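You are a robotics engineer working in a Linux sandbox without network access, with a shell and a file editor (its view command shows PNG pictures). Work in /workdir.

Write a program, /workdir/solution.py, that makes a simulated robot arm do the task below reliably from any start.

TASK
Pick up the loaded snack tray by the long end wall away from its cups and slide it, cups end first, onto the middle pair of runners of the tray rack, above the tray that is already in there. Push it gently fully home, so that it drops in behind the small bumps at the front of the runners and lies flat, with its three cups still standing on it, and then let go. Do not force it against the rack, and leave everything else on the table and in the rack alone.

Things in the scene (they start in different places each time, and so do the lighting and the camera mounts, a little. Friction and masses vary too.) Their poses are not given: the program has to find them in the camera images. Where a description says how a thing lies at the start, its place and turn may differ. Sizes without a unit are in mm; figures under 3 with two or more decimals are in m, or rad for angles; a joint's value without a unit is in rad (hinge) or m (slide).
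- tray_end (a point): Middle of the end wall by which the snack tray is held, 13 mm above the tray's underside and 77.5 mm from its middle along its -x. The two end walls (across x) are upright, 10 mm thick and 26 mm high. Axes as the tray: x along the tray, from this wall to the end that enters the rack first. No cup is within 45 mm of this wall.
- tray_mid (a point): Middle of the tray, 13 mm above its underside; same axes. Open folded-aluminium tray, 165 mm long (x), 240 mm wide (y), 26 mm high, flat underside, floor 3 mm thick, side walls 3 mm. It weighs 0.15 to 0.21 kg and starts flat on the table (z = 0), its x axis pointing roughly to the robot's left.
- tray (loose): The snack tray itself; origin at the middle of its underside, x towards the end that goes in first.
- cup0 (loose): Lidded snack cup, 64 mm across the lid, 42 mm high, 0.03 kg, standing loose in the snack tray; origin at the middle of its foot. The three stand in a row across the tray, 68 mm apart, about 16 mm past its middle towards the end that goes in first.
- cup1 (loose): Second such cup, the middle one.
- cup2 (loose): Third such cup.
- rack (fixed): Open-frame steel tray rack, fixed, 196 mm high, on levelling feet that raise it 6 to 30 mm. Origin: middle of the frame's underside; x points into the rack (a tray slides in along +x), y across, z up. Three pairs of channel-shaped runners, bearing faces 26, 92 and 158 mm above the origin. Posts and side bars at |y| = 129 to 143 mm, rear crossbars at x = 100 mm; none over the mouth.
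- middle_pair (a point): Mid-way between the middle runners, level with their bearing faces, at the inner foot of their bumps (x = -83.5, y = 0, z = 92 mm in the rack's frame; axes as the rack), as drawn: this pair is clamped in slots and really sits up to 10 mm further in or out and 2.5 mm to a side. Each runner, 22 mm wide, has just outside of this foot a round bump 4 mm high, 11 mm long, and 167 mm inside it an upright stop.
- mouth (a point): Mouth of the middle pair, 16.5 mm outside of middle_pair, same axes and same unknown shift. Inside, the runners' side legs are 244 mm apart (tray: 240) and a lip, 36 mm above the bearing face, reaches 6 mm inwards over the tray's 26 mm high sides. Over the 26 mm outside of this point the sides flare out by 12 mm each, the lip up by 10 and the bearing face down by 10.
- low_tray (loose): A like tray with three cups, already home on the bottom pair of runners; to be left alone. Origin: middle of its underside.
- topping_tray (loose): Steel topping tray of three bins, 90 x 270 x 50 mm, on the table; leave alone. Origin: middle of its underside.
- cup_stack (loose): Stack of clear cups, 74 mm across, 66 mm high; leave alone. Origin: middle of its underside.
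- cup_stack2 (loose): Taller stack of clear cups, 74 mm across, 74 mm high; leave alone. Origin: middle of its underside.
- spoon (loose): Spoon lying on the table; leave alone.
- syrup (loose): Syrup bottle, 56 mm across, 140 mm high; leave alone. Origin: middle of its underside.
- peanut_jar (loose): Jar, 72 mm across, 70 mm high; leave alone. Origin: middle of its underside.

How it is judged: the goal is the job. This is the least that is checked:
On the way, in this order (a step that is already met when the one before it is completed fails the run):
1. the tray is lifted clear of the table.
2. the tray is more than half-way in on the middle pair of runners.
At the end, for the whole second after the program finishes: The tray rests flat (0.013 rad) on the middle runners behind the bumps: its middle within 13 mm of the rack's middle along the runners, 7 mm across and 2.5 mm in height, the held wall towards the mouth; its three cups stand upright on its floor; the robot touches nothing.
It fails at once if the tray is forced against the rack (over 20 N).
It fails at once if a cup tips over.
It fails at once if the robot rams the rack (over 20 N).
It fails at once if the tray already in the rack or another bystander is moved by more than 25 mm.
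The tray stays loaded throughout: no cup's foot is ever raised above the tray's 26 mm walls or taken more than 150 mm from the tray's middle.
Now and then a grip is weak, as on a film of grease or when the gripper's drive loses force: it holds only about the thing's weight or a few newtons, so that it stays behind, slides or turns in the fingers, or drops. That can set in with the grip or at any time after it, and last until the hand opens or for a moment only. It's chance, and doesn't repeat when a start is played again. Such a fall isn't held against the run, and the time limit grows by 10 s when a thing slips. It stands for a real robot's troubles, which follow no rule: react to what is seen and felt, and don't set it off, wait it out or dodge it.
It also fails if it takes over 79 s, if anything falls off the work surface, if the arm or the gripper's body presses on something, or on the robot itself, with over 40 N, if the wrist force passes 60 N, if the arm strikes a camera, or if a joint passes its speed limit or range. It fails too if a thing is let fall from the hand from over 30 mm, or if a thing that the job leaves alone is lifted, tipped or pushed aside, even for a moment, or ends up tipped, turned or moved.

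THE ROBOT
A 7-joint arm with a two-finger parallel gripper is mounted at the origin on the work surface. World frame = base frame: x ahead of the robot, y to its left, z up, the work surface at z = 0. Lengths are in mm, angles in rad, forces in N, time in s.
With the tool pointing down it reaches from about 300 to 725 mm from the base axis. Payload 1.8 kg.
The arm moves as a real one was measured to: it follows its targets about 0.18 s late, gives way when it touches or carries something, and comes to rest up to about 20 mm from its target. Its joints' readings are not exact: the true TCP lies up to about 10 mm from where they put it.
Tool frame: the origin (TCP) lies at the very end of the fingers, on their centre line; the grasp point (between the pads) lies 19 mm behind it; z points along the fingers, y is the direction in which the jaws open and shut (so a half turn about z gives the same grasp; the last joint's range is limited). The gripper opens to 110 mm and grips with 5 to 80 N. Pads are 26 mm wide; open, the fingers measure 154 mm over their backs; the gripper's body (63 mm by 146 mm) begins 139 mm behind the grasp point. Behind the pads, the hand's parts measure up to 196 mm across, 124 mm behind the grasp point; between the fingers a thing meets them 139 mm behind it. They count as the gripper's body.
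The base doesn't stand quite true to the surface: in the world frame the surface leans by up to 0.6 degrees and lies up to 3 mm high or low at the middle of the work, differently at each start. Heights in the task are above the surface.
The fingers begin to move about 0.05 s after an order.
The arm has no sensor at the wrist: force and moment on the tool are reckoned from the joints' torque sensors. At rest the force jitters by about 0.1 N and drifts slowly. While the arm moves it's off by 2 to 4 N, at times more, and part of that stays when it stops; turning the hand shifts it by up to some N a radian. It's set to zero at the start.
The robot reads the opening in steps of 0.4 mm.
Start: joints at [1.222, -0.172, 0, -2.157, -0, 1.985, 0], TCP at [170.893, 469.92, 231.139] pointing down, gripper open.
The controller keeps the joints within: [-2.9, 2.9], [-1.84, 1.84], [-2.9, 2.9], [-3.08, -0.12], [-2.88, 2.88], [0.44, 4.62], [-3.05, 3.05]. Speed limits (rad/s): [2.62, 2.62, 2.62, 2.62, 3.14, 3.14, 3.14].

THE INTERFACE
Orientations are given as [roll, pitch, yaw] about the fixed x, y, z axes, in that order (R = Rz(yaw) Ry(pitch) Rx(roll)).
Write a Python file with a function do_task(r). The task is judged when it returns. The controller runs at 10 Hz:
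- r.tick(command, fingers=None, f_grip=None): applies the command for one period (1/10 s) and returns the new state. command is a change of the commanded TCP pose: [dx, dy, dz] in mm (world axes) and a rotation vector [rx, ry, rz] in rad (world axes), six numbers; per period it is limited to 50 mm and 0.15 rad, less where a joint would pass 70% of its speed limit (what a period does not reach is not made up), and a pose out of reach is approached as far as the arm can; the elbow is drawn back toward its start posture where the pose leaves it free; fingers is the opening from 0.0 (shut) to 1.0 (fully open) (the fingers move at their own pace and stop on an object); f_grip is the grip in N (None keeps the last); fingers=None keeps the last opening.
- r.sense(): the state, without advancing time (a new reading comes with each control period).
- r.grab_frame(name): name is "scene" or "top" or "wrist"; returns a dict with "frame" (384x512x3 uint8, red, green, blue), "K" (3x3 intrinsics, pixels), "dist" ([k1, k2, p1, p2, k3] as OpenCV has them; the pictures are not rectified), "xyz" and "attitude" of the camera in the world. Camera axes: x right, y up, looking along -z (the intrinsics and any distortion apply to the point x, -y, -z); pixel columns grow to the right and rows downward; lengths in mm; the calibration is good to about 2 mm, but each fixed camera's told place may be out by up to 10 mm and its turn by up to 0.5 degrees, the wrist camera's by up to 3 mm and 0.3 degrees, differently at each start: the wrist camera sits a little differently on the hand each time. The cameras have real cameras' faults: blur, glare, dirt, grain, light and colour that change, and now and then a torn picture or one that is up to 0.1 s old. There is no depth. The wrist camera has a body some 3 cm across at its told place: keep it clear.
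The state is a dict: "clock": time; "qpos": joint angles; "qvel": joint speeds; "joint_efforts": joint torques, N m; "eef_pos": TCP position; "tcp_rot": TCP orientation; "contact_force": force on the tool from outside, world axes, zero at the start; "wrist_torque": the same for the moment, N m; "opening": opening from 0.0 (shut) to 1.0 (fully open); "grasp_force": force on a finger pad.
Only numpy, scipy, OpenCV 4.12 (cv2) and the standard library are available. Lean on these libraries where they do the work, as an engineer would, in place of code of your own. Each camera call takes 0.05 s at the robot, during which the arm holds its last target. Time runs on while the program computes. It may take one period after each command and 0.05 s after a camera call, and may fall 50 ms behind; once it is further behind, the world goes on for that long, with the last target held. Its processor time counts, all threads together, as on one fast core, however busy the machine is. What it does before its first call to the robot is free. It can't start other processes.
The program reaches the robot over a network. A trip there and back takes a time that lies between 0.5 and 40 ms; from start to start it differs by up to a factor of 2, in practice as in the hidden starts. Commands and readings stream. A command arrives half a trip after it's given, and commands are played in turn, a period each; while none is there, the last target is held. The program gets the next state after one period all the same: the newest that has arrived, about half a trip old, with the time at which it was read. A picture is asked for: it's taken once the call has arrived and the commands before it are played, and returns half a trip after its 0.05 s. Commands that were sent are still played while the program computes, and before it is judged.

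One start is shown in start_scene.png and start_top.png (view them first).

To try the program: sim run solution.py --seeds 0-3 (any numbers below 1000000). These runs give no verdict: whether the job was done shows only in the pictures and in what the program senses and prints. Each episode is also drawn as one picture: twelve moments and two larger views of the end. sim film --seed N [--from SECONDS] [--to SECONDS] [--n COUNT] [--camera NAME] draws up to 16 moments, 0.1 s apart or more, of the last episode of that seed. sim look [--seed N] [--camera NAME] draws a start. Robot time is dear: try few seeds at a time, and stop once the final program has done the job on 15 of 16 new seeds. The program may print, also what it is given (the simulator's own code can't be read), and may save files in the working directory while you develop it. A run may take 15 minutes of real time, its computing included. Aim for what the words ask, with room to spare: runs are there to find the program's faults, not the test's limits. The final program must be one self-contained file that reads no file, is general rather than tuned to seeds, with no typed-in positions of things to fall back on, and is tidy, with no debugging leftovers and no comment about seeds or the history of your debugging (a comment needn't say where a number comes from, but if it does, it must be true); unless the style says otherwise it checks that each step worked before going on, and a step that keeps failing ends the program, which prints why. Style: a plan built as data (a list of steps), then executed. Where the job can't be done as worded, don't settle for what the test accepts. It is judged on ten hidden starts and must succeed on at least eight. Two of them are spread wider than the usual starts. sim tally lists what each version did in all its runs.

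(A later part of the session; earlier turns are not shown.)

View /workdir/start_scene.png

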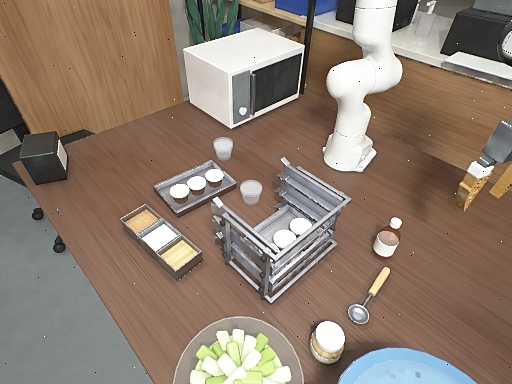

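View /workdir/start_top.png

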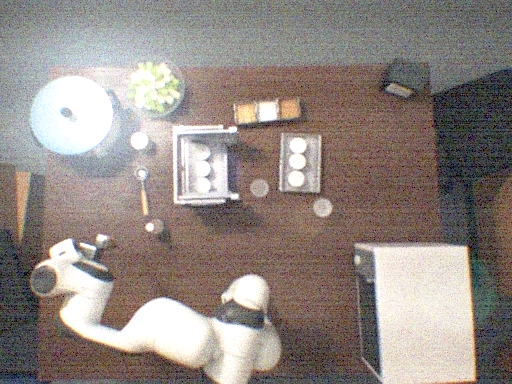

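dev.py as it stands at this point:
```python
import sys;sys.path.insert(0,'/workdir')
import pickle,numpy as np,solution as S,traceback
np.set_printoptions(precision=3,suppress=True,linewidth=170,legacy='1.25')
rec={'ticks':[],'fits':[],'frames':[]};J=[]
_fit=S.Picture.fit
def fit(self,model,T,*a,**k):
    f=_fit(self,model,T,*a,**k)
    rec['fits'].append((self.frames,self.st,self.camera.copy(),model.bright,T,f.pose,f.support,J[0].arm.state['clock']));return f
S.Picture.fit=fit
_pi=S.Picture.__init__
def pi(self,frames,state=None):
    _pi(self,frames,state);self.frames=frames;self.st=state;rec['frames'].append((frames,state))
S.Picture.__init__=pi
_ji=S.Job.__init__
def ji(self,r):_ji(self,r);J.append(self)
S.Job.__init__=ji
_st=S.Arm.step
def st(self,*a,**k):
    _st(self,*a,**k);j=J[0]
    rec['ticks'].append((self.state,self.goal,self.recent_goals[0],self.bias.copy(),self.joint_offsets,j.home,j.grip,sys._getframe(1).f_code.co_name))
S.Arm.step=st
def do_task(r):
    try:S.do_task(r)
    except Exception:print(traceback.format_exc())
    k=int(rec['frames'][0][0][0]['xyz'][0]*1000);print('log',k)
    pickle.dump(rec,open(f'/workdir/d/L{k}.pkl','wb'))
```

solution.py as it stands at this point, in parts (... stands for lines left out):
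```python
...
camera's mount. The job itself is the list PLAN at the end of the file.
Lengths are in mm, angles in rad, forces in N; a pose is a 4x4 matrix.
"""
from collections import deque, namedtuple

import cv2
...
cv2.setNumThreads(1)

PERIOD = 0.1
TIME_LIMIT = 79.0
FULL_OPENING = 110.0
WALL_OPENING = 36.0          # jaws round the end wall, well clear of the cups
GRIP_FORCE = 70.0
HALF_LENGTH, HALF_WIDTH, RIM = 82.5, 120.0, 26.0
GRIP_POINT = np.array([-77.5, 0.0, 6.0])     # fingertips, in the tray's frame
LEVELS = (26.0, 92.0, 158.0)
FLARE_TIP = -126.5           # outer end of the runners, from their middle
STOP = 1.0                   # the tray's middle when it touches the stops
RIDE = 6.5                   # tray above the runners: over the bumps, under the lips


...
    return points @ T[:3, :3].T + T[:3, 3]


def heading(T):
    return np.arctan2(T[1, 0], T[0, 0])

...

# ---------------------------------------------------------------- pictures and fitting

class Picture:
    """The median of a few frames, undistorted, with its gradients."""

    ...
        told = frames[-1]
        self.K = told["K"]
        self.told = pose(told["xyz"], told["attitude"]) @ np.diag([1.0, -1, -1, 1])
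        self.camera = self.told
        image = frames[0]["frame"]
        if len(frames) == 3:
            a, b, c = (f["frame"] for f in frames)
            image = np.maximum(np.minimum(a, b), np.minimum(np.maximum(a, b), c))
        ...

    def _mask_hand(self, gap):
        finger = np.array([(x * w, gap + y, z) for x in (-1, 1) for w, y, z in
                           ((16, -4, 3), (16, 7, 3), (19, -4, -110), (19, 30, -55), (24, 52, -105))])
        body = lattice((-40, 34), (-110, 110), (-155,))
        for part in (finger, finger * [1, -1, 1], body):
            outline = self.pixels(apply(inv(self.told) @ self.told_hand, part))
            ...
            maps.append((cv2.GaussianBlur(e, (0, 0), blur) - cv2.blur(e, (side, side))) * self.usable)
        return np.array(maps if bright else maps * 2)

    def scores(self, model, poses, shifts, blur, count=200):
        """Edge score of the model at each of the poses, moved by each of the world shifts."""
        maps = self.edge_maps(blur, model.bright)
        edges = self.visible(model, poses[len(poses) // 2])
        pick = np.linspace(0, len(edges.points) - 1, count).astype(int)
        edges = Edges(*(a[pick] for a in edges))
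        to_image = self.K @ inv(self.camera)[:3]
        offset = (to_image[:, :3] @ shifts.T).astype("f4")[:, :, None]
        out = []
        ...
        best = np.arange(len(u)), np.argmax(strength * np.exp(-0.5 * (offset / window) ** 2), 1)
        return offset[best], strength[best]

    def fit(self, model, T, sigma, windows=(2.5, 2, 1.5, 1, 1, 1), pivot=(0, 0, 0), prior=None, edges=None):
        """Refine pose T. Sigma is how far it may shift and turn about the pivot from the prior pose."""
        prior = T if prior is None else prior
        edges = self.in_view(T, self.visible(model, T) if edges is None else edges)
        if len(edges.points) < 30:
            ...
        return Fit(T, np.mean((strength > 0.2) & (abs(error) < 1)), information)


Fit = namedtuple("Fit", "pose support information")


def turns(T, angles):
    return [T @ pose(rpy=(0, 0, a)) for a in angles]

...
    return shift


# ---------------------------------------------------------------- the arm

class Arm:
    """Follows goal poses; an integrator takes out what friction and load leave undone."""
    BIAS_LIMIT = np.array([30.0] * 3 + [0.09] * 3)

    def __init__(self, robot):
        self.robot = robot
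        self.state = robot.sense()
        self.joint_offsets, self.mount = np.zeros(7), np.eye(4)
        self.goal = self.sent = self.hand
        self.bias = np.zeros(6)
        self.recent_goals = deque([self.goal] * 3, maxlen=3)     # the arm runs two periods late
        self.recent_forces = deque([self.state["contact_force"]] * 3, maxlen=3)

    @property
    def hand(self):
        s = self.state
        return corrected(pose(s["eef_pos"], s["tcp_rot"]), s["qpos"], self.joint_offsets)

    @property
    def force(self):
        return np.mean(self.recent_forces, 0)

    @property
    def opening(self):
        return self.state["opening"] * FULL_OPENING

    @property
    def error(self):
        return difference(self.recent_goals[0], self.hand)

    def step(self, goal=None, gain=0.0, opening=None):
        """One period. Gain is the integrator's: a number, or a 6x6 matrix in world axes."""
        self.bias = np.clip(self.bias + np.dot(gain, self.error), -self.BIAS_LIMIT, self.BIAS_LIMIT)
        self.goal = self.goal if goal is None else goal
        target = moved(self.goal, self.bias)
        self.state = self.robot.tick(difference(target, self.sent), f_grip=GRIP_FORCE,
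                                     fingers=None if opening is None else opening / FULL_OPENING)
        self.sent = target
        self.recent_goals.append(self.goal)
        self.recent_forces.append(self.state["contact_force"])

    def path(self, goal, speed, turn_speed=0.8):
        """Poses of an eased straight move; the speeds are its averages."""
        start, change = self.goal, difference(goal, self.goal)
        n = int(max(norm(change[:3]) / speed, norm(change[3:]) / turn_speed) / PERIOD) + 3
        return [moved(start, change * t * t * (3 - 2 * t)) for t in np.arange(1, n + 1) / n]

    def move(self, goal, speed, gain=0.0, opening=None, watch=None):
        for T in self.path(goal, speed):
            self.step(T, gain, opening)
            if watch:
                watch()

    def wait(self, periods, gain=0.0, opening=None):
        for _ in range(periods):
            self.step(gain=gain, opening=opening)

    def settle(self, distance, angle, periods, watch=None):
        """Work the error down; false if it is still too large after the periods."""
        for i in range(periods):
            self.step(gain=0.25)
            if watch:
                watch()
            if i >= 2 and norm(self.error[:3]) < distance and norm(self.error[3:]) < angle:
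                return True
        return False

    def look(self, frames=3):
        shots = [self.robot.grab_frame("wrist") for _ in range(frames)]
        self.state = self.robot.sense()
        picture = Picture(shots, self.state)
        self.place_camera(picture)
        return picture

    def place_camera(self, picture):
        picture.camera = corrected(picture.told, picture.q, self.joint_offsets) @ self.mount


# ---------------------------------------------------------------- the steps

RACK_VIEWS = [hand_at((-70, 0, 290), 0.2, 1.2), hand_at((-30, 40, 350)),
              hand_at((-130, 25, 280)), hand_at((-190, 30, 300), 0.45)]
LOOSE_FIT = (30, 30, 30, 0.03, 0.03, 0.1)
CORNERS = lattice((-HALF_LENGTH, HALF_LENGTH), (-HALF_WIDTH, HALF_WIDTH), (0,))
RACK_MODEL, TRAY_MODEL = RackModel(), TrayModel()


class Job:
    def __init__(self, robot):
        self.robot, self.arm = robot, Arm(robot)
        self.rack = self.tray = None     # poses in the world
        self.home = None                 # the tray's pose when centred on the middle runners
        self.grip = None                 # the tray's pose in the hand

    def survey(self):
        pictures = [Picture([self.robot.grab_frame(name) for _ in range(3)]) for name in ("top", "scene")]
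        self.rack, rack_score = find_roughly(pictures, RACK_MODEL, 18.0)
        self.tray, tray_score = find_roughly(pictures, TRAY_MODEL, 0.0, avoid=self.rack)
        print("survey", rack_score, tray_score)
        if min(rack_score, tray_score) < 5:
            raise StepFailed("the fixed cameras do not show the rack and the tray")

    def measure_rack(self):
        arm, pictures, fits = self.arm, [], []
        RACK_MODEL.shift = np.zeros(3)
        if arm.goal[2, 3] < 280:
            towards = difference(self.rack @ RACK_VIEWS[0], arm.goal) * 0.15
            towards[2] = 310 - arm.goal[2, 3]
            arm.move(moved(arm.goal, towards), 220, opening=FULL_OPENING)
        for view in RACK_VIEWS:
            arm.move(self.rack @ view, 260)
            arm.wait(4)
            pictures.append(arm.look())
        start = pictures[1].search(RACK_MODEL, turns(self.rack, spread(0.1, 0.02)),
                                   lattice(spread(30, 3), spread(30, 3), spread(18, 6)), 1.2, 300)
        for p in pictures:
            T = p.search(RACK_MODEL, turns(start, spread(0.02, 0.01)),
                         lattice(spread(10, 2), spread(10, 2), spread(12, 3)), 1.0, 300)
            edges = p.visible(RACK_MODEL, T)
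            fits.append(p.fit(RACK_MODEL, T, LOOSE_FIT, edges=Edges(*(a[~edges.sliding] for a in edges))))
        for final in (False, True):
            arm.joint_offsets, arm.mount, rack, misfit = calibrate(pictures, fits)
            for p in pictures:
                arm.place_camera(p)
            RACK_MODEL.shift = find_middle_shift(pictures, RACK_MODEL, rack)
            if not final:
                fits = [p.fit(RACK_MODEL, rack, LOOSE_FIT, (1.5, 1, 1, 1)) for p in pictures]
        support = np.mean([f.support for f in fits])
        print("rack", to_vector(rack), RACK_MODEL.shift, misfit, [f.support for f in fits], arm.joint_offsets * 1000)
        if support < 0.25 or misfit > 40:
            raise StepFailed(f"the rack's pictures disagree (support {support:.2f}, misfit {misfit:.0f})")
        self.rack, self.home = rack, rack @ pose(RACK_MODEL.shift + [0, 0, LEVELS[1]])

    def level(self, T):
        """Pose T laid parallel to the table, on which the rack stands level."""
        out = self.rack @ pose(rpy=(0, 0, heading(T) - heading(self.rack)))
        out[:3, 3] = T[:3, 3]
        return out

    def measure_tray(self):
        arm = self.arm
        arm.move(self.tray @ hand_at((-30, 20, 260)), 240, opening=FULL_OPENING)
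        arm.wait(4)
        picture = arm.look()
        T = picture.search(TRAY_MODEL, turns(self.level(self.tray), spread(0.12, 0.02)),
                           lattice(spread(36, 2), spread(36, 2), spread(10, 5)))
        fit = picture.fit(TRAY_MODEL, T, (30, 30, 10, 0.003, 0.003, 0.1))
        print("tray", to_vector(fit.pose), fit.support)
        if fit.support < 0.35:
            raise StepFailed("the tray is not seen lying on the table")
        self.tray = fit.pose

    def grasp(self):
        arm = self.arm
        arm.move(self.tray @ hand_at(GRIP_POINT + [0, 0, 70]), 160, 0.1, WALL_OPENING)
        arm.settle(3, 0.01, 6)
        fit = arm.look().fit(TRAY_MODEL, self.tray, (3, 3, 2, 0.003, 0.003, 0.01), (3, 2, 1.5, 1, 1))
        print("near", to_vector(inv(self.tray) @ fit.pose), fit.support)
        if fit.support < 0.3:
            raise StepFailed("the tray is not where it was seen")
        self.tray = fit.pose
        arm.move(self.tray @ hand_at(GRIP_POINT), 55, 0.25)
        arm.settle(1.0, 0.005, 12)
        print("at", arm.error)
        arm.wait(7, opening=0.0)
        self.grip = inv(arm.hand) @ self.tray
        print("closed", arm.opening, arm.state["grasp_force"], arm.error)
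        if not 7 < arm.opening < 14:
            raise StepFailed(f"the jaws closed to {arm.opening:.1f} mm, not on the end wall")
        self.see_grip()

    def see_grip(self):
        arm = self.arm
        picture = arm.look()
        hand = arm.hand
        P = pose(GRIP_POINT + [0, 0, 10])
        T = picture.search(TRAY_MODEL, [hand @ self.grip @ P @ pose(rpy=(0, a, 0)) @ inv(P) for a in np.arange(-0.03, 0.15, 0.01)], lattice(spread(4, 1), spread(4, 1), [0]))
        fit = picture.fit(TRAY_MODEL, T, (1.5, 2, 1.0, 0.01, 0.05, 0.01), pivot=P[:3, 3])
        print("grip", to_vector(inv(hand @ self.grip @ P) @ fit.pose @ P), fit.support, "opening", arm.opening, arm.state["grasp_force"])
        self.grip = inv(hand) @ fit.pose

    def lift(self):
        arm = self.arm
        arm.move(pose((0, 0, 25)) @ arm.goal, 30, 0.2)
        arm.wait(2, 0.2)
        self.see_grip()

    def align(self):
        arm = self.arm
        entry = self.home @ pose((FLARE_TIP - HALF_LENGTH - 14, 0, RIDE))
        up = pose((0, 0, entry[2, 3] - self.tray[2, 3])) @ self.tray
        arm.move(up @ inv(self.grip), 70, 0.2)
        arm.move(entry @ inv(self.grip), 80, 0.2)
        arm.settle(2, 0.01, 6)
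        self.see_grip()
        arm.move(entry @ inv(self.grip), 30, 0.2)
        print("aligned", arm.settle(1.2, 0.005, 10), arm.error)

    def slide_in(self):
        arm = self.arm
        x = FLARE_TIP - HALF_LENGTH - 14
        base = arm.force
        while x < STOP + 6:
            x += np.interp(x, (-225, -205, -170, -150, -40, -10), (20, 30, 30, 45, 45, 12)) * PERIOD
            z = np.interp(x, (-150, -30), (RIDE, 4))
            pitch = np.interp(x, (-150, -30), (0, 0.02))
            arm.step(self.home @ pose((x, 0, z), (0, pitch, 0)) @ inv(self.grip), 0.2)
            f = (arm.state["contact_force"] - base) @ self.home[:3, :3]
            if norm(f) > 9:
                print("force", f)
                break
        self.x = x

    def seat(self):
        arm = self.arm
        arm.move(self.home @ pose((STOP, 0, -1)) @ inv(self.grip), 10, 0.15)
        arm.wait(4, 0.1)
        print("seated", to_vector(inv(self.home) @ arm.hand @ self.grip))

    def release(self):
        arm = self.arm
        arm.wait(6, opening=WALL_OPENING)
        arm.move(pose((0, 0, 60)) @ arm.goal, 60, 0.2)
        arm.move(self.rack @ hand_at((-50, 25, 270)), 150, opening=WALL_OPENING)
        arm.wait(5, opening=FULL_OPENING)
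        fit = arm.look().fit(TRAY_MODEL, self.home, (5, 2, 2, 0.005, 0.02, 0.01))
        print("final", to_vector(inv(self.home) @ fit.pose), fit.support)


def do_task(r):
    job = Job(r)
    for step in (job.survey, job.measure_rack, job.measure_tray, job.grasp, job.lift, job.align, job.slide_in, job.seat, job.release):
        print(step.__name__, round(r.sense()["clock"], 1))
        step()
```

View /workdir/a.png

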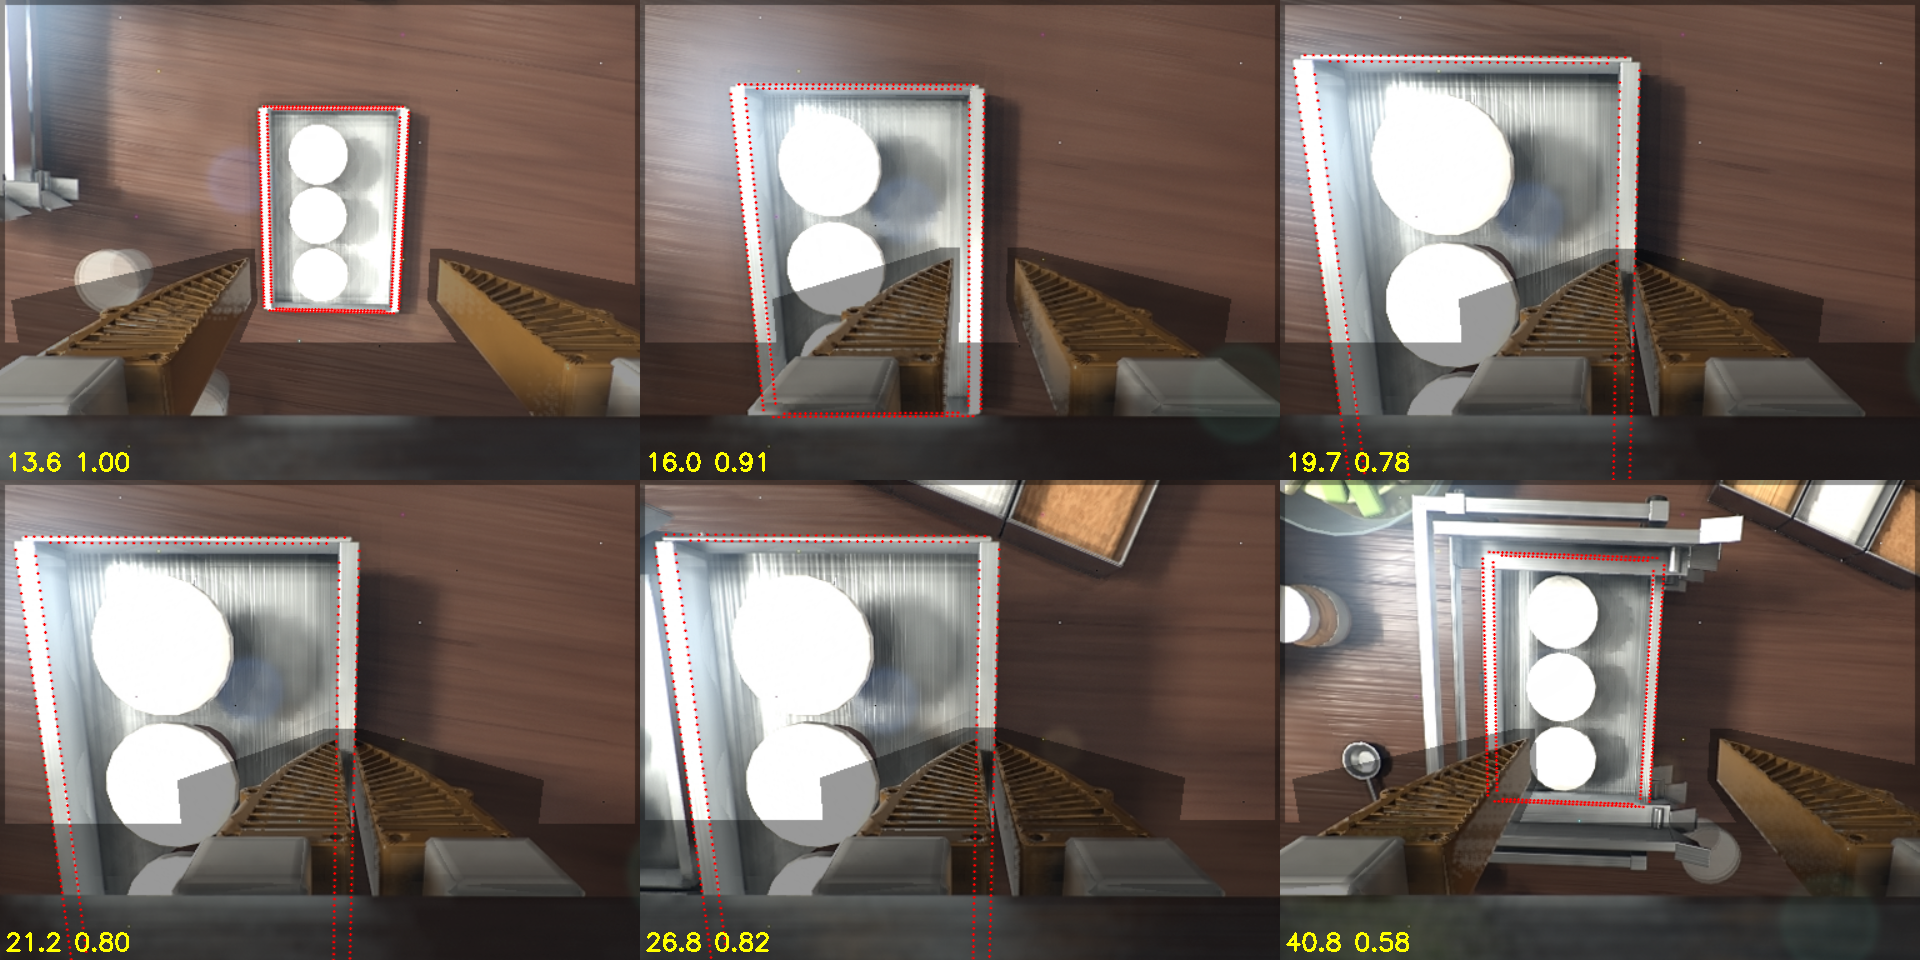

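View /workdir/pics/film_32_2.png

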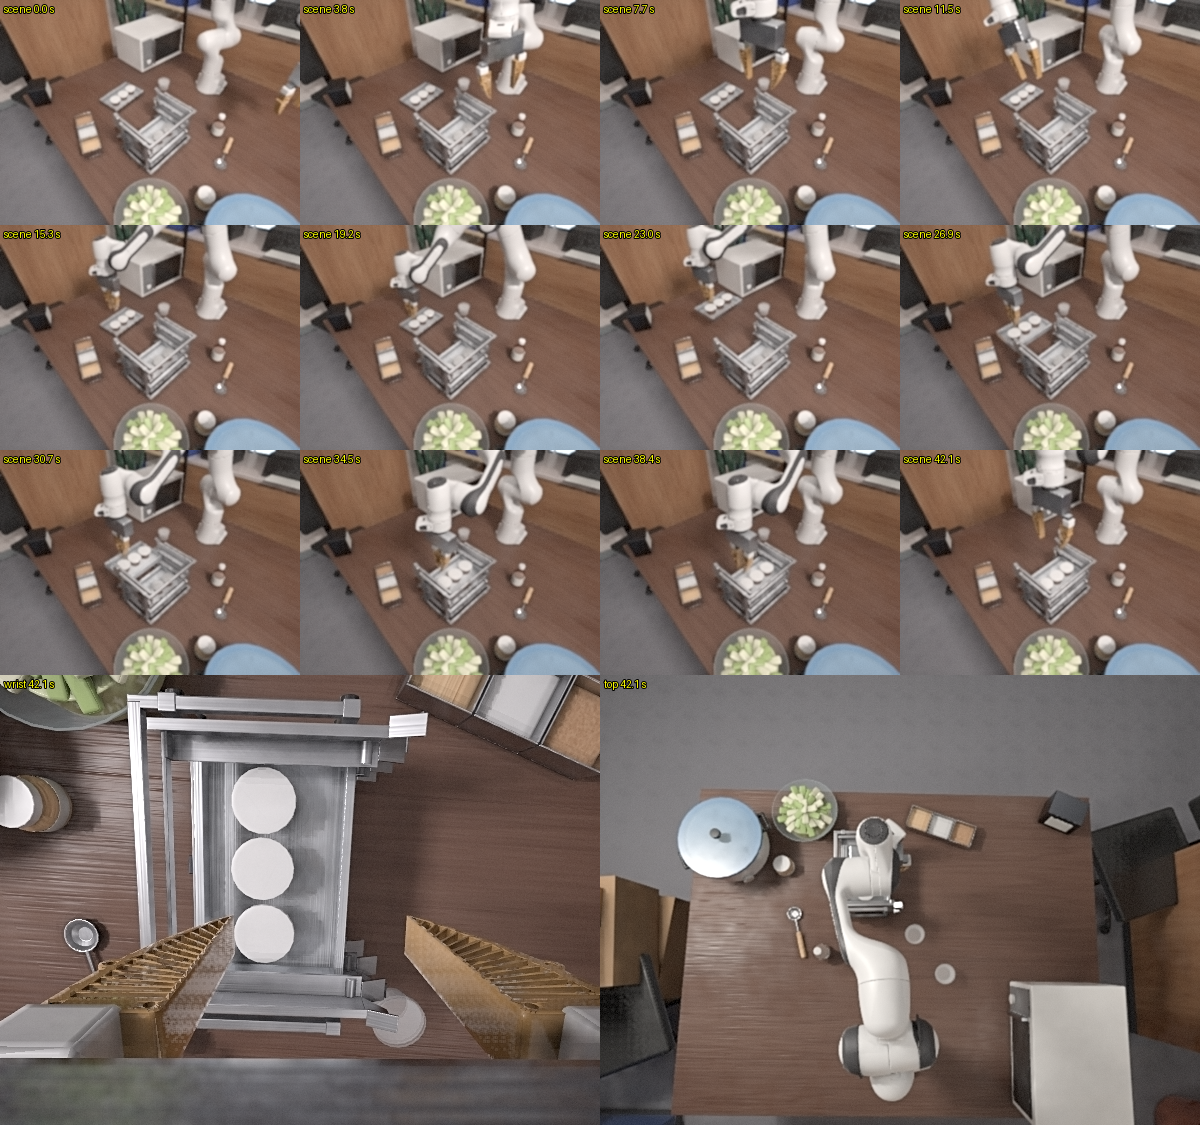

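```bash
cd /workdir; python3 - <<'E'
s=open('solution.py').read()
head=s[:s.index("# ---------------------------------------------------------------- the arm")]
head=head.replace("TIME_LIMIT = 79.0\n","").replace("[-77.5, 0.0, 6.0]","[-77.5, 0.0, 7.0]")
head=head.replace("((16, -4, 3), (16, 7, 3), (19, -4, -110), (19, 30, -55), (24, 52, -105))","((16, -4, 3), (16, 7, 3), (17, -4, -110), (17, 28, -55), (17, 60, -120))")
head=head.replace("lattice((-40, 34), (-110, 110), (-155,))","lattice((-40, 25), (-110, 110), (-158,))")
head=head.replace("RIDE = 6.5 ","ENTRY = FLARE_TIP - HALF_LENGTH - 14         # the tray's middle just before it goes in\nRIDE = 6.5 ")
head=head.replace('''Fit = namedtuple("Fit", "pose support information")\n\n\n''','').replace('''class Picture:''','''Fit = namedtuple("Fit", "pose support information")     # support: share of the edges that were found


class Picture:''')
head=head.replace("pivot=(0, 0, 0), prior=None, edges=None):","pivot=(0, 0, 0), edges=None):").replace("about the pivot from the prior pose.","about the pivot.").replace("prior = T if prior is None else prior","prior = T")
head=head.replace('''def heading(T):''','''def turned_about(point, rpy):
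    return pose(point, rpy) @ pose(-np.asarray(point))


def heading(T):''')
head=head.replace('''    def scores(self, model, poses, shifts, blur, count=200):
        """Edge score of the model at each of the poses, moved by each of the world shifts."""
        maps = self.edge_maps(blur, model.bright)
''','''    def scores(self, model, poses, shifts, blur, count=200):
        """Edge score of the model at each of the poses, moved by each of the world shifts."""
        key = blur, model.bright
        if key not in self.maps:
            self.maps[key] = self.edge_maps(*key)
        maps = self.maps[key]
''').replace("        self.camera = self.told\n","        self.camera = self.told\n        self.maps = {}\n")
tail='''# ---------------------------------------------------------------- the arm

class Arm:
    """Follows goal poses; a PI loop takes out what friction and load leave undone."""
    P_GAIN, I_GAIN = 0.8, 0.3
    BIAS_LIMIT = np.array([30.0] * 3 + [0.09] * 3)

    def __init__(self, robot):
        self.robot = robot
        self.state = robot.sense()
        self.joint_offsets, self.mount = np.zeros(7), np.eye(4)
        self.goal = self.sent = self.hand
        self.bias, self.trim = np.zeros(6), np.zeros(6)
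        self.recent_goals = deque([self.goal] * 3, maxlen=3)     # the arm runs two periods late
        self.recent_states = deque([self.state] * 3, maxlen=3)

    @property
    def hand(self):
        s = self.state
        return corrected(pose(s["eef_pos"], s["tcp_rot"]), s["qpos"], self.joint_offsets)

    @property
    def force(self):
        return np.mean([s["contact_force"] for s in self.recent_states], 0)

    @property
    def opening(self):
        return self.state["opening"] * FULL_OPENING

    @property
    def error(self):
        return difference(self.recent_goals[0], self.hand)

    def step(self, goal=None, exact=True, opening=None, pressing=None):
        """One period. The integrator leaves out the world direction named by pressing."""
        if exact:
            error = self.error
            self.trim = np.clip(self.P_GAIN * error, -self.BIAS_LIMIT / 3, self.BIAS_LIMIT / 3)
            if pressing is not None:
                error[:3] -= pressing * max(error[:3] @ pressing, 0)
            self.bias = np.clip(self.bias + self.I_GAIN * error, -self.BIAS_LIMIT, self.BIAS_LIMIT)
        self.goal = self.goal if goal is None else goal
        target = moved(self.goal, self.bias + self.trim)
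        self.state = self.robot.tick(difference(target, self.sent), f_grip=GRIP_FORCE,
                                     fingers=None if opening is None else opening / FULL_OPENING)
        self.sent = target
        self.recent_goals.append(self.goal)
        self.recent_states.append(self.state)

    def move(self, goal, speed, until=None, **how):
        """Eased straight move at an average speed; true if until() stopped it."""
        start, change = self.goal, difference(goal, self.goal)
        n = int(max(norm(change[:3]) / speed, norm(change[3:]) * 320 / max(speed, 30)) / PERIOD) + 3
        for t in np.arange(1, n + 1) / n:
            self.step(moved(start, change * t * t * (3 - 2 * t)), **how)
            if until and until():
                return True
        return False

    def settle(self, distance, angle, periods, until=None, **how):
        """Work the error down for at most the periods; true if until() stopped it."""
        for i in range(periods):
            self.step(**how)
            if until and until():
                return True
            if i >= 1 and norm(self.error[:3]) < distance and norm(self.error[3:]) < angle:
                break
        return False

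    def stay(self):
        """Give up the rest of a move: the goal becomes the place the hand has reached."""
        self.goal = self.hand
        self.recent_goals.extend([self.goal] * 3)

    def set_opening(self, opening):
        for i in range(12):
            before = self.opening
            self.step(exact=False, opening=opening)
            if i >= 3 and abs(self.opening - before) < 0.5:
                break

    def look(self):
        """A wrist picture, taken once the hand is at rest."""
        for _ in range(8):
            before = self.hand
            self.step(exact=False)
            change = difference(self.hand, before)
            if norm(change[:3]) < 0.5 and norm(change[3:]) < 0.002:
                break
        frames = [self.robot.grab_frame("wrist") for _ in range(3)]
        self.state = self.robot.sense()
        picture = Picture(frames, self.state)
        self.place_camera(picture)
        return picture

    def place_camera(self, picture):
        picture.camera = corrected(picture.told, picture.q, self.joint_offsets) @ self.mount


# ---------------------------------------------------------------- the steps

RACK_MODEL, TRAY_MODEL = RackModel(), TrayModel()
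RACK_VIEWS = [hand_at((-70, 0, 290), 0.2, 1.2), hand_at((-30, 40, 350)),
              hand_at((-130, 25, 280)), hand_at((-190, 30, 300), 0.45)]
OVER_RACK = 270.0            # fingertips above the rack's underside, clear of everything
FRONT_EDGE = lattice([HALF_LENGTH], spread(HALF_WIDTH, 5), [0])
END_WALLS = Edges(*(a[abs(TRAY_MODEL.rim.tangents[:, 1]) > 0.5] for a in TRAY_MODEL.rim))
END_WALLS = Edges(*(a[abs(END_WALLS.points[:, 1]) < 85] for a in END_WALLS))     # not hidden by runners
PINCH = GRIP_POINT + [0, 0, 10]
BUMP_TOP = np.array([-89.0, 0.0, 4.0])


def lifted(T, height):
    return pose((0, 0, height)) @ T


def riding(x):
    """The tray on its way in: level over the bumps, later nose down so that it meets the stops."""
    late = np.interp(x, (-120, -30), (0, 1))
    return pose((x, 0, RIDE - 2.2 * late), (0, 0.02 * late, 0))


def on_bumps(x, pitch):
    """The tray left lying across the bumps."""
    return pose(BUMP_TOP, (0, pitch, 0)) @ pose((x - BUMP_TOP[0], 0, 0))


class Job:
    def __init__(self, robot):
        self.robot, self.arm = robot, Arm(robot)
        self.rack = self.tray = None         # poses in the world; the tray's when it was last not held
        self.home = None                     # the tray's pose when centred on the middle runners
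        self.grip = self.first_grip = None   # the tray's pose in the hand: now, and as the jaws closed

    # -- where things are

    def held_tray(self):
        return self.arm.hand @ self.grip

    def from_home(self, T):
        return to_vector(inv(self.home) @ T)

    def in_rack(self, T):
        x, y, z = self.from_home(T)[:3]
        return x > ENTRY + 25 and abs(y) < 20 and z > -45

    def tray_is_outside(self):
        return not self.in_rack(self.tray)

    def backed_off(self, T, margin, band=(0, np.inf)):
        """Tray pose T, drawn back until its front edge clears the runners' ends within a band of |y|."""
        x, y, _ = apply(inv(self.rack) @ T, FRONT_EDGE).T
        x = x[(abs(y) >= band[0]) & (abs(y) <= band[1])]
        excess = (x - FLARE_TIP - min(RACK_MODEL.shift[0], 0) + margin).max(initial=0)
        return pose(-excess * self.rack[:3, 0]) @ T

    def move_tray(self, T, speed, **how):
        return self.arm.move(T @ inv(self.grip), speed, **how)

    # -- seeing

    def survey(self):
        pictures = [Picture([self.robot.grab_frame(name) for _ in range(3)]) for name in ("top", "scene")]
        self.rack, rack_score = find_roughly(pictures, RACK_MODEL, 18.0)
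        self.tray, tray_score = find_roughly(pictures, TRAY_MODEL, 0.0, avoid=self.rack)
        if min(rack_score, tray_score) < 5:
            raise StepFailed("the fixed cameras do not show both the rack and the tray")

    def measure_rack(self):
        arm, pictures, fits = self.arm, [], []
        leeway = (30, 30, 30, 0.03, 0.03, 0.1)
        if arm.goal[2, 3] < OVER_RACK:
            towards = difference(self.rack @ RACK_VIEWS[0], arm.goal) * 0.15
            towards[2] = OVER_RACK + 40 - arm.goal[2, 3]
            arm.move(moved(arm.goal, towards), 220, exact=False, opening=FULL_OPENING)
        for view in RACK_VIEWS:
            arm.move(self.rack @ view, 260, exact=False)
            pictures.append(arm.look())
        start = pictures[1].search(RACK_MODEL, turns(self.rack, spread(0.1, 0.02)),
                                   lattice(spread(30, 3), spread(30, 3), spread(18, 6)), 1.1, 300)
        for p in pictures:
            T = p.search(RACK_MODEL, turns(start, spread(0.02, 0.01)),
                         lattice(spread(10, 2), spread(10, 2), spread(12, 3)), 1.1, 300)
            edges = p.visible(RACK_MODEL, T)
            fits.append(p.fit(RACK_MODEL, T, leeway, edges=Edges(*(a[~edges.sliding] for a in edges))))
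        for final in (False, True):
            arm.joint_offsets, arm.mount, rack, misfit = calibrate(pictures, fits)
            for p in pictures:
                arm.place_camera(p)
            RACK_MODEL.shift = find_middle_shift(pictures, RACK_MODEL, rack)
            if not final:
                fits = [p.fit(RACK_MODEL, rack, leeway, (1.5, 1, 1, 1)) for p in pictures]
        support = np.mean([f.support for f in fits])
        if support < 0.25 or misfit > 40:
            raise StepFailed(f"the rack's pictures disagree (support {support:.2f}, misfit {misfit:.0f})")
        self.rack, self.home = rack, rack @ pose(RACK_MODEL.shift + [0, 0, LEVELS[1]])
        print(f"rack at {rack[:3, 3].round(1)}, middle pair shifted by {RACK_MODEL.shift[:2]}, "
              f"support {support:.2f}, misfit {misfit:.1f}")

    def look_down_on(self, T):
        above = pose((*T[:2, 3], self.rack[2, 3] + OVER_RACK), (0, 0, heading(T))) @ hand_at((-35, 25, 0))
        self.arm.move(above, 240, exact=False, opening=FULL_OPENING)
        return self.arm.look()

    def fit_on_table(self, picture):
        T = self.rack @ pose(rpy=(0, 0, heading(self.tray) - heading(self.rack)))    # the rack stands level
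        T[:3, 3] = *self.tray[:2, 3], 0
        shifts = lattice(spread(100, 5), spread(100, 5), [0])
        shifts = shifts[apply(inv(self.rack), T[:3, 3] + shifts)[:, 0] < -150]
        if not len(shifts):
            return Fit(T, 0.0, None)
        T = picture.search(TRAY_MODEL, turns(T, spread(0.48, 0.04)), shifts, 2.0)
        T = picture.search(TRAY_MODEL, turns(T, spread(0.04, 0.01)),
                           lattice(spread(10, 2), spread(10, 2), spread(16, 4)))
        return picture.fit(TRAY_MODEL, T, (30, 30, 10, 0.004, 0.004, 0.1))

    def fit_in_rack(self, picture):
        poses = [pose((x, 0, 0)) for x in spread(3, 1.5)]
        for x in np.arange(ENTRY + 35, -3, 2.0):
            inside = x + HALF_LENGTH - BUMP_TOP[0]
            poses += [on_bumps(x, a) for a in np.arange(min(4 / inside, 0.05), -min(12 / inside, 0.4), -0.025)
                      if a > 0 or x < -70]
        T = picture.search(TRAY_MODEL, [self.home @ T for T in poses], np.zeros((1, 3)))
        return picture.fit(TRAY_MODEL, T, (4, 1, 2, 0.004, 0.02, 0.01), edges=END_WALLS)

    def find_tray(self):
        picture = self.look_down_on(self.tray)
        fit = self.fit_on_table(picture)
        if fit.support < 0.6 and self.in_rack(self.tray):
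            fit = max(fit, self.fit_in_rack(picture), key=lambda f: f.support)
        if fit.support < 0.35:
            raise StepFailed("the tray is seen neither flat on the table nor on the runners")
        self.tray = fit.pose

    def see_grip(self):
        """Measure the tray's pose in the hand; fails if it has slipped much."""
        picture, hand = self.arm.look(), self.arm.hand
        poses = [hand @ self.grip @ turned_about(PINCH, (roll, pitch, 0))
                 for roll in spread(0.08, 0.04) for pitch in np.arange(-0.03, 0.1, 0.01)]
        shifts = lattice(spread(2, 1), spread(4, 2), (-9, -6, -3, 0)) @ (hand @ self.grip)[:3, :3].T
        leeway = (1.5, 2, 1, 0.01, 0.04, 0.01)
        fit = picture.fit(TRAY_MODEL, hand @ self.grip, leeway, (4, 3, 2, 1.5, 1, 1), PINCH)
        other = picture.fit(TRAY_MODEL, picture.search(TRAY_MODEL, poses, shifts), leeway, pivot=PINCH)
        if other.support > fit.support + 0.15:
            fit = other
        if fit.support < 0.25:
            raise StepFailed("the tray is not seen in the hand")
        self.grip = inv(hand) @ fit.pose
        if self.first_grip is None:
            self.first_grip = self.grip
        slip = to_vector(inv(self.first_grip @ pose(PINCH)) @ self.grip @ pose(PINCH))
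        if norm(slip[:3]) > 6 or norm(slip[3:]) > 0.06:
            raise StepFailed(f"the tray slipped by {norm(slip[:3]):.0f} mm and {norm(slip[3:]):.2f} rad")

    # -- feeling

    def jaws_are_empty(self):
        return self.arm.opening < 4

    def feel_grip(self):
        if self.jaws_are_empty():
            raise StepFailed("the tray has left the jaws")
        if max(s["grasp_force"] for s in self.arm.recent_states) < GRIP_FORCE / 3 or self.arm.opening > 14:
            raise StepFailed("the grip has gone weak")

    # -- acting

    def grasp(self):
        arm = self.arm
        arm.move(self.tray @ hand_at(GRIP_POINT + [0, 0, 60]), 150, opening=WALL_OPENING)
        edges = END_WALLS if self.in_rack(self.tray) else None
        fit = arm.look().fit(TRAY_MODEL, self.tray, (3, 2, 2, 0.003, 0.003, 0.01), (3, 2, 1.5, 1, 1), edges=edges)
        if fit.support < 0.25:
            raise StepFailed("the tray is not where it was seen")
        self.tray = fit.pose
        free = arm.force[2]

        def touching():
            return arm.state["grasp_force"] > 1 or arm.force[2] - free > 7

        if (arm.move(self.tray @ hand_at(GRIP_POINT), 45, until=touching)
                or arm.settle(1.0, 0.005, 8, until=touching)):
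            arm.stay()
            arm.step(lifted(arm.goal, 1.0), exact=False)
        miss = apply(inv(self.tray), arm.hand[:3, 3]) - GRIP_POINT
        if abs(miss[0]) > 7 or miss[2] > 7:
            raise StepFailed(f"the fingers stopped {miss.round(0)} mm off the end wall's foot")
        arm.set_opening(0.0)
        self.grip, self.first_grip = inv(arm.hand) @ self.tray, None
        self.feel_grip()
        self.see_grip()
        self.tray = self.held_tray()

    def lift(self):
        arm = self.arm
        arm.stay()
        clear = self.backed_off(self.tray, 8, band=(95, 145))
        self.move_tray(lifted(clear, 20), 25, until=self.feel_grip)
        self.see_grip()
        if apply(inv(self.tray) @ self.held_tray(), FRONT_EDGE)[:, 2].min() < 5:
            raise StepFailed("the tray has stayed on the table")
        self.move_tray(lifted(clear, self.home[2, 3] + RIDE - clear[2, 3]), 70, until=self.feel_grip)

    def line_up(self):
        arm, entry = self.arm, self.home @ riding(ENTRY)
        here = arm.goal @ self.grip
        clear = self.backed_off(here, 8)
        if norm(difference(clear, here)) > 1:
            self.move_tray(clear, 60, until=self.feel_grip)
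        self.move_tray(entry, 90, until=self.feel_grip)
        arm.settle(2, 0.01, 5, until=self.feel_grip)
        self.see_grip()
        self.move_tray(entry, 30, until=self.feel_grip)
        arm.settle(2, 0.008, 10, until=self.feel_grip)
        off = to_vector(inv(entry) @ self.held_tray())
        if norm(off[1:3]) > 6 or norm(off[3:]) > 0.03:
            raise StepFailed(f"the tray does not line up with the mouth: {off.round(3)}")

    def slide_in(self):
        """Push along the runners, giving way to their sides, until the stops hold the tray back."""
        arm, inwards = self.arm, self.home[:3, 0]
        x = min(self.from_home(self.held_tray())[0], -3.0)
        if self.in_rack(self.tray):
            arm.stay()
            self.move_tray(self.home @ riding(x), 15)
            arm.settle(1.5, 0.008, 8)
        free, give, speed = arm.force, np.zeros(3), 0.0
        while x < STOP + 12:
            speed = min(speed + 8, np.interp(x, (-170, -150, -35, -8), (32, 48, 48, 12)))
            x += speed * PERIOD
            arm.step(self.home @ pose(give) @ riding(x) @ inv(self.grip), pressing=inwards if x > -2 else None)
            reached, behind = self.from_home(self.held_tray())[0], arm.error[:3] @ inwards
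            force = (arm.force - free) @ self.home[:3, :3]
            give[1:] = np.clip(give[1:] + 0.4 * (force - force.clip(-5, 5))[1:], -8, 8)
            if self.jaws_are_empty():
                raise StepFailed("the tray has left the jaws")
            if reached < -175:
                self.feel_grip()     # further in, the runners bear the tray even if the grip is weak
            if reached > STOP - 5 and x > STOP and (behind > 3.5 or force[0] < -6):
                print(f"stops met {reached - STOP:+.1f} mm from where they were seen, with {-force[0]:.1f} N")
                return
            if behind > 14 or norm(force) > 11:
                raise StepFailed(f"the tray is stuck {STOP - reached:.0f} mm short, with {force.round(1)} N")
        raise StepFailed("the stops were not felt")

    def set_down(self):
        """Lower the tray behind the bumps, still leaning lightly on the stops."""
        x, y = self.from_home(self.held_tray())[:2]
        self.move_tray(self.home @ pose((x + 2, y, -1)), 10, pressing=self.home[:3, 0])
        self.arm.settle(2.5, 0.006, 5, pressing=self.home[:3, 0])
        height = self.from_home(self.held_tray())[2]
        if height > 4:
            raise StepFailed(f"the tray stays {height:.1f} mm above the runners")

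    def let_go(self):
        arm = self.arm
        if self.grip is not None:
            self.tray, self.grip = self.held_tray(), None
        arm.stay()
        arm.set_opening(WALL_OPENING)
        arm.move(arm.goal @ pose((0, 0, -45)), 60)
        arm.move(lifted(arm.goal, max(self.rack[2, 3] + OVER_RACK - arm.goal[2, 3], 0)), 200, exact=False)

    def check_home(self):
        fit = self.fit_in_rack(self.look_down_on(self.home))
        if fit.support < 0.2:
            raise StepFailed("the tray is not seen on the runners")
        self.tray, off = fit.pose, self.from_home(fit.pose)
        report = f"{off[0]:+.1f} mm along, {off[2]:+.1f} mm up, pitch {off[4]:+.3f}, support {fit.support:.2f}"
        if abs(off[0]) > 3 or abs(off[2]) > 2.5 or abs(off[4]) > 0.015:
            raise StepFailed(f"the tray is not home: {report}")
        print(f"the tray is home: {report}")

    def free_hand(self):
        """After a failure: rest the tray, if it is still held, on the runners or the table, and let go."""
        arm = self.arm
        arm.stay()
        if self.grip is not None and not self.jaws_are_empty():
            x = self.from_home(self.held_tray())[0]
            if self.in_rack(self.held_tray()) and (x > -75 or self.in_rack(self.tray)):
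                self.move_tray(self.home @ on_bumps(min(x, STOP), 0.02), 15)
            else:
                self.put_back()
        self.let_go()

    def put_back(self):
        arm, empty = self.arm, self.jaws_are_empty
        if self.in_rack(self.held_tray()) and self.move_tray(self.home @ riding(ENTRY), 60, until=empty):
            return
        spot = self.backed_off(self.tray, 8, band=(95, 145))
        above = lifted(spot, max(self.held_tray()[2, 3] - spot[2, 3], 0))
        for T in (self.backed_off(above, 8), above) if above[2, 3] > spot[2, 3] + 70 else ():
            if self.move_tray(T, 110, until=empty):
                return
        free = arm.force[2]

        def landed():
            return empty() or arm.force[2] - free > 9

        if not self.move_tray(spot, 70, until=landed):
            arm.settle(2, 0.02, 6, until=landed)


# ---------------------------------------------------------------- the plan

Step = namedtuple("Step", "name action recovery resume_at only_if", defaults=[None])
TRIES = 3
PLAN = [
    Step("survey", Job.survey, None, "survey"),
    Step("measure the rack", Job.measure_rack, None, "measure the rack"),
    Step("find the tray", Job.find_tray, None, "find the tray"),
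    Step("grasp", Job.grasp, Job.let_go, "find the tray"),
    Step("lift", Job.lift, Job.free_hand, "find the tray", only_if=Job.tray_is_outside),
    Step("line up", Job.line_up, Job.free_hand, "find the tray", only_if=Job.tray_is_outside),
    Step("slide in", Job.slide_in, Job.free_hand, "find the tray"),
    Step("set down", Job.set_down, Job.let_go, "find the tray"),
    Step("let go", Job.let_go, None, "let go"),
    Step("check", Job.check_home, None, "find the tray"),
]


def do_task(r):
    job, failures, index = Job(r), Counter(), 0
    while index < len(PLAN):
        step = PLAN[index]
        try:
            if step.only_if is None or step.only_if(job):
                step.action(job)
            index += 1
        except StepFailed as why:
            failures[step.name] += 1
            print(f"{r.sense()['clock']:.1f} s: '{step.name}' failed: {why}")
            if step.recovery:
                step.recovery(job)
            if failures[step.name] == TRIES:
                print(f"giving up: '{step.name}' failed {TRIES} times")
                return
            index = [s.name for s in PLAN].index(step.resume_at)
'''
open('solution.py','w').write((head+tail).replace("import deque, namedtuple","import Counter, deque, namedtuple"))
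s=open('dev.py').read()
s=s.replace("def do_task(r):","""def wrap(st):
    def f(job):
        t=job.arm.state['clock'];n=len(rec['fits']);k=len(rec['ticks'])
        try:st.action(job)
        finally:
            e=np.array([S.difference(t[2],S.corrected(S.pose(t[0]['eef_pos'],t[0]['tcp_rot']),t[0]['qpos'],t[4]))[:3]@job.rack[:3,:3] for t in rec['ticks'][k:]]+[np.zeros(3)])
            x=''
            if job.first_grip is not None and job.grip is not None:x='grip '+str((S.to_vector(S.inv(job.first_grip@S.pose(S.PINCH))@job.grip@S.pose(S.PINCH))*[1,1,1,1e3,1e3,1e3]).round(1))
            if st.name=='grasp' and job.grip is not None:x='tip '+str(S.inv(job.grip)[:3,3].round(1))+f" touch {max(t[0]['grasp_force'] for t in rec['ticks'][k:] if t[0]['opening']>.31):.1f}"
            if st.name=='set down':x=(job.from_home(job.held_tray())*[1,1,1,1e3,1e3,1e3]).round(1)
            if st.name=='measure the rack':x=(job.arm.joint_offsets*1e3).round(0)
            print(f'  [{t:.1f} {st.name}]',np.round([f[6] for f in rec['fits'][n:]][-4:],2),'err',abs(e).max(0).round(1),x)
    return st._replace(action=f)
S.PLAN[:]=[wrap(s) for s in S.PLAN]
def do_task(r):""")
open('dev.py','w').write(s)
E
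sim run dev.py --seeds 0,1,5,7 || sim run dev.py --seeds 0-1
```

```text
seed 0: ran (52.71 s, 3.49 s of it while the program computed)
  peaks (forces smoothed over 0.04 s; joint_speed as a share of its limit): {'wrist_N': 4.14, 'joint_speed': 0.4}
  printed:
      [0.0 survey] [] err [0. 0. 0.] 
    rack at [538.1  99.2  27.7], middle pair shifted by [ 3. -1.], support 0.58, misfit 4.3
      [0.0 measure the rack] [0.66 0.56 0.53 0.58] err [15.1 12.3 14.3] [ -0.  -0.   1. -11.   9.  -5. -20.]
      [11.8 find the tray] [0.51] err [16.7  8.6  9.5] 
      [14.8 grasp] [0.51 0.53 0.52] err [13.3  7.5 15.2] tip [-77.   -0.5   5.2] touch 0.9
      [20.7 lift] [0.52 0.52] err [4.3 4.6 6.9] grip [-0.   0.  -0.  -0.7  6.2  0.5]
      [24.4 line up] [0.48 0.47] err [2.9 5.5 8.5] grip [ 0.1 -0.1 -0.  -0.7  9.3  0.2]
    stops met -4.2 mm from where they were seen, with 1.2 N
      [28.8 slide in] [] err [7.6 7.  3.6] grip [ 0.1 -0.1 -0.  -0.7  9.3  0.2]
      [35.5 set down] [] err [4.2 1.2 3.4] [-2.   1.4  1.2 -2.1 -0.1 -0.3]
      [37.1 let go] [] err [3.9 5.3 8.5] 
      [39.5 check] [0.28] err [ 5.9 14.8  4.9] 
    41.0 s: 'check' failed: the tray is not home: -149.0 mm along, -8.1 mm up, pitch -0.200, support 0.28
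      [40.9 find the tray] [0.33 0.19] err [12.6  8.1  4.1] 
    43.0 s: 'find the tray' failed: the tray is seen neither flat on the table nor on the runners
      [42.9 find the tray] [0.36 0.19] err [9.9 1.4 2.4] 
      [43.7 grasp] [0.23] err [ 9.7  6.6 10.5] 
    46.5 s: 'grasp' failed: the tray is not where it was seen
      [49.1 find the tray] [0.32] err [ 5.9 13.8  7.9] 
    50.6 s: 'find the tray' failed: the tray is seen neither flat on the table nor on the runners
      [50.5 find the tray] [0.3] err [4.6 3.6 6.3] 
    51.4 s: 'find the tray' failed: the tray is seen neither flat on the table nor on the runners
    giving up: 'find the tray' failed 3 times
    log 278800
seed 1: ran (41.53 s, 2.7 s of it while the program computed)
  peaks (forces smoothed over 0.04 s; joint_speed as a share of its limit): {'wrist_N': 6.36, 'joint_speed': 0.4}
  printed:
      [0.0 survey] [] err [0. 0. 0.] 
    rack at [544.  174.7  13. ], middle pair shifted by [0.  2.5], support 0.84, misfit 5.8
      [0.0 measure the rack] [0.82 0.84 0.87 0.85] err [13.5 13.9 12.9] [ -0.  -2.  -1.  -9.  11.  -8. -25.]
      [11.1 find the tray] [1.] err [11.  11.6 10.1] 
      [14.4 grasp] [0.97 0.87 0.78] err [ 8.2 10.9 16.9] tip [-78.   -0.2   6.1] touch 0.5
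      [20.2 lift] [0.89 0.88] err [2.3 6.4 9.6] grip [ 0.5 -0.1 -0.   0.6  9.   0.1]
      [23.5 line up] [0.86 0.86] err [ 3.5 15.2 13.7] grip [ 0.5 -0.2 -0.   0.3 10.6  0.2]
    stops met -3.8 mm from where they were seen, with -1.1 N
      [28.5 slide in] [] err [5.7 2.8 1.9] grip [ 0.5 -0.2 -0.   0.3 10.6  0.2]
      [35.2 set down] [] err [5.1 1.7 2.2] [-1.7 -2.4 -0.7  2.1  0.3  1.3]
      [36.7 let go] [] err [3.8 4.5 7.6] 
    the tray is home: -0.8 mm along, -0.3 mm up, pitch +0.000, support 0.65
      [39.0 check] [0.65] err [8.2 9.4 2.9] 
    log 269431
seed 5: ran (41.13 s, 2.69 s of it while the program computed)
  peaks (forces smoothed over 0.04 s; joint_speed as a share of its limit): {'wrist_N': 8.28, 'joint_speed': 0.4}
  printed:
      [0.0 survey] [] err [0. 0. 0.] 
    rack at [556.   49.8   2.4], middle pair shifted by [6.5 2. ], support 0.86, misfit 7.7
      [0.0 measure the rack] [0.88 0.85 0.87 0.85] err [15.1 17.3 13.9] [ -2.   2.  -6. -13.  11.  -2. -27.]
      [11.6 find the tray] [0.96] err [ 8.2 14.2 11.1] 
      [14.5 grasp] [0.89 0.77 0.72] err [ 6.4  9.6 16.9] tip [-77.7   0.9   5.9] touch 6.6
      [19.8 lift] [0.8  0.76] err [ 2.3  5.2 12.2] grip [ 0.  -0.   0.   0.1  7.1  0.9]
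      [23.1 line up] [0.74 0.74] err [ 4.5 14.2 12.6] grip [-0.1 -0.2  0.  -1.7  1.4  0.6]
    stops met -0.4 mm from where they were seen, with 1.5 N
      [27.5 slide in] [] err [6.3 4.4 1.9] grip [-0.1 -0.2  0.  -1.7  1.4  0.6]
      [34.5 set down] [] err [7.  2.  1.8] [-0.4 -0.   0.2  7.3 -0.  -4.3]
      [36.1 let go] [] err [2.8 6.3 7.4] 
    the tray is home: -0.4 mm along, -0.3 mm up, pitch +0.001, support 0.87
      [38.5 check] [0.87] err [ 6.  12.3  5.7] 
    log 268396
seed 7: ran (45.93 s, 2.96 s of it while the program computed)
  peaks (forces smoothed over 0.04 s; joint_speed as a share of its limit): {'wrist_N': 3.69, 'joint_speed': 0.41}
  printed:
      [0.0 survey] [] err [0. 0. 0.] 
    rack at [548.2 231.   14. ], middle pair shifted by [2.5 2. ], support 0.83, misfit 3.4
      [0.0 measure the rack] [0.87 0.79 0.84 0.84] err [14.4 16.6 16.3] [  0.   1.   0. -13.  11.  -6. -26.]
      [11.3 find the tray] [0.87] err [22.6  8.1 11.2] 
      [15.6 grasp] [0.94 0.67 0.67] err [15.6  8.2 20.3] tip [-78.1  -0.6   6.9] touch 0.0
      [21.6 lift] [0.76 0.7 ] err [ 5.5  4.2 10.5] grip [ 0.1  0.2 -0.1 -0.1 10.8 -0.2]
      [25.1 line up] [0.81 0.83] err [13.2 15.6 11.6] grip [ 0.   0.3 -0.1 -0.4 11.1 -0.6]
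    stops met -4.9 mm from where they were seen, with -0.8 N
      [32.8 slide in] [] err [9.2 5.6 3.5] grip [ 0.   0.3 -0.1 -0.4 11.1 -0.6]
      [39.1 set down] [] err [5.  1.8 2.3] [-1.9 -1.5  0.5  4.9 -1.2 -0. ]
      [40.8 let go] [] err [3.1 7.5 8.2] 
    the tray is home: -0.6 mm along, -0.3 mm up, pitch +0.000, support 0.84
      [43.1 check] [0.84] err [ 9.3 12.8  6.1] 
    log 244379
seed 0 drawn, picture: /workdir/pics/film_36_0.png
seed 1 drawn, picture: /workdir/pics/film_36_1.png
seed 5 drawn, picture: /workdir/pics/film_36_5.png
seed 7 drawn, picture: /workdir/pics/film_36_7.png
4 run
```

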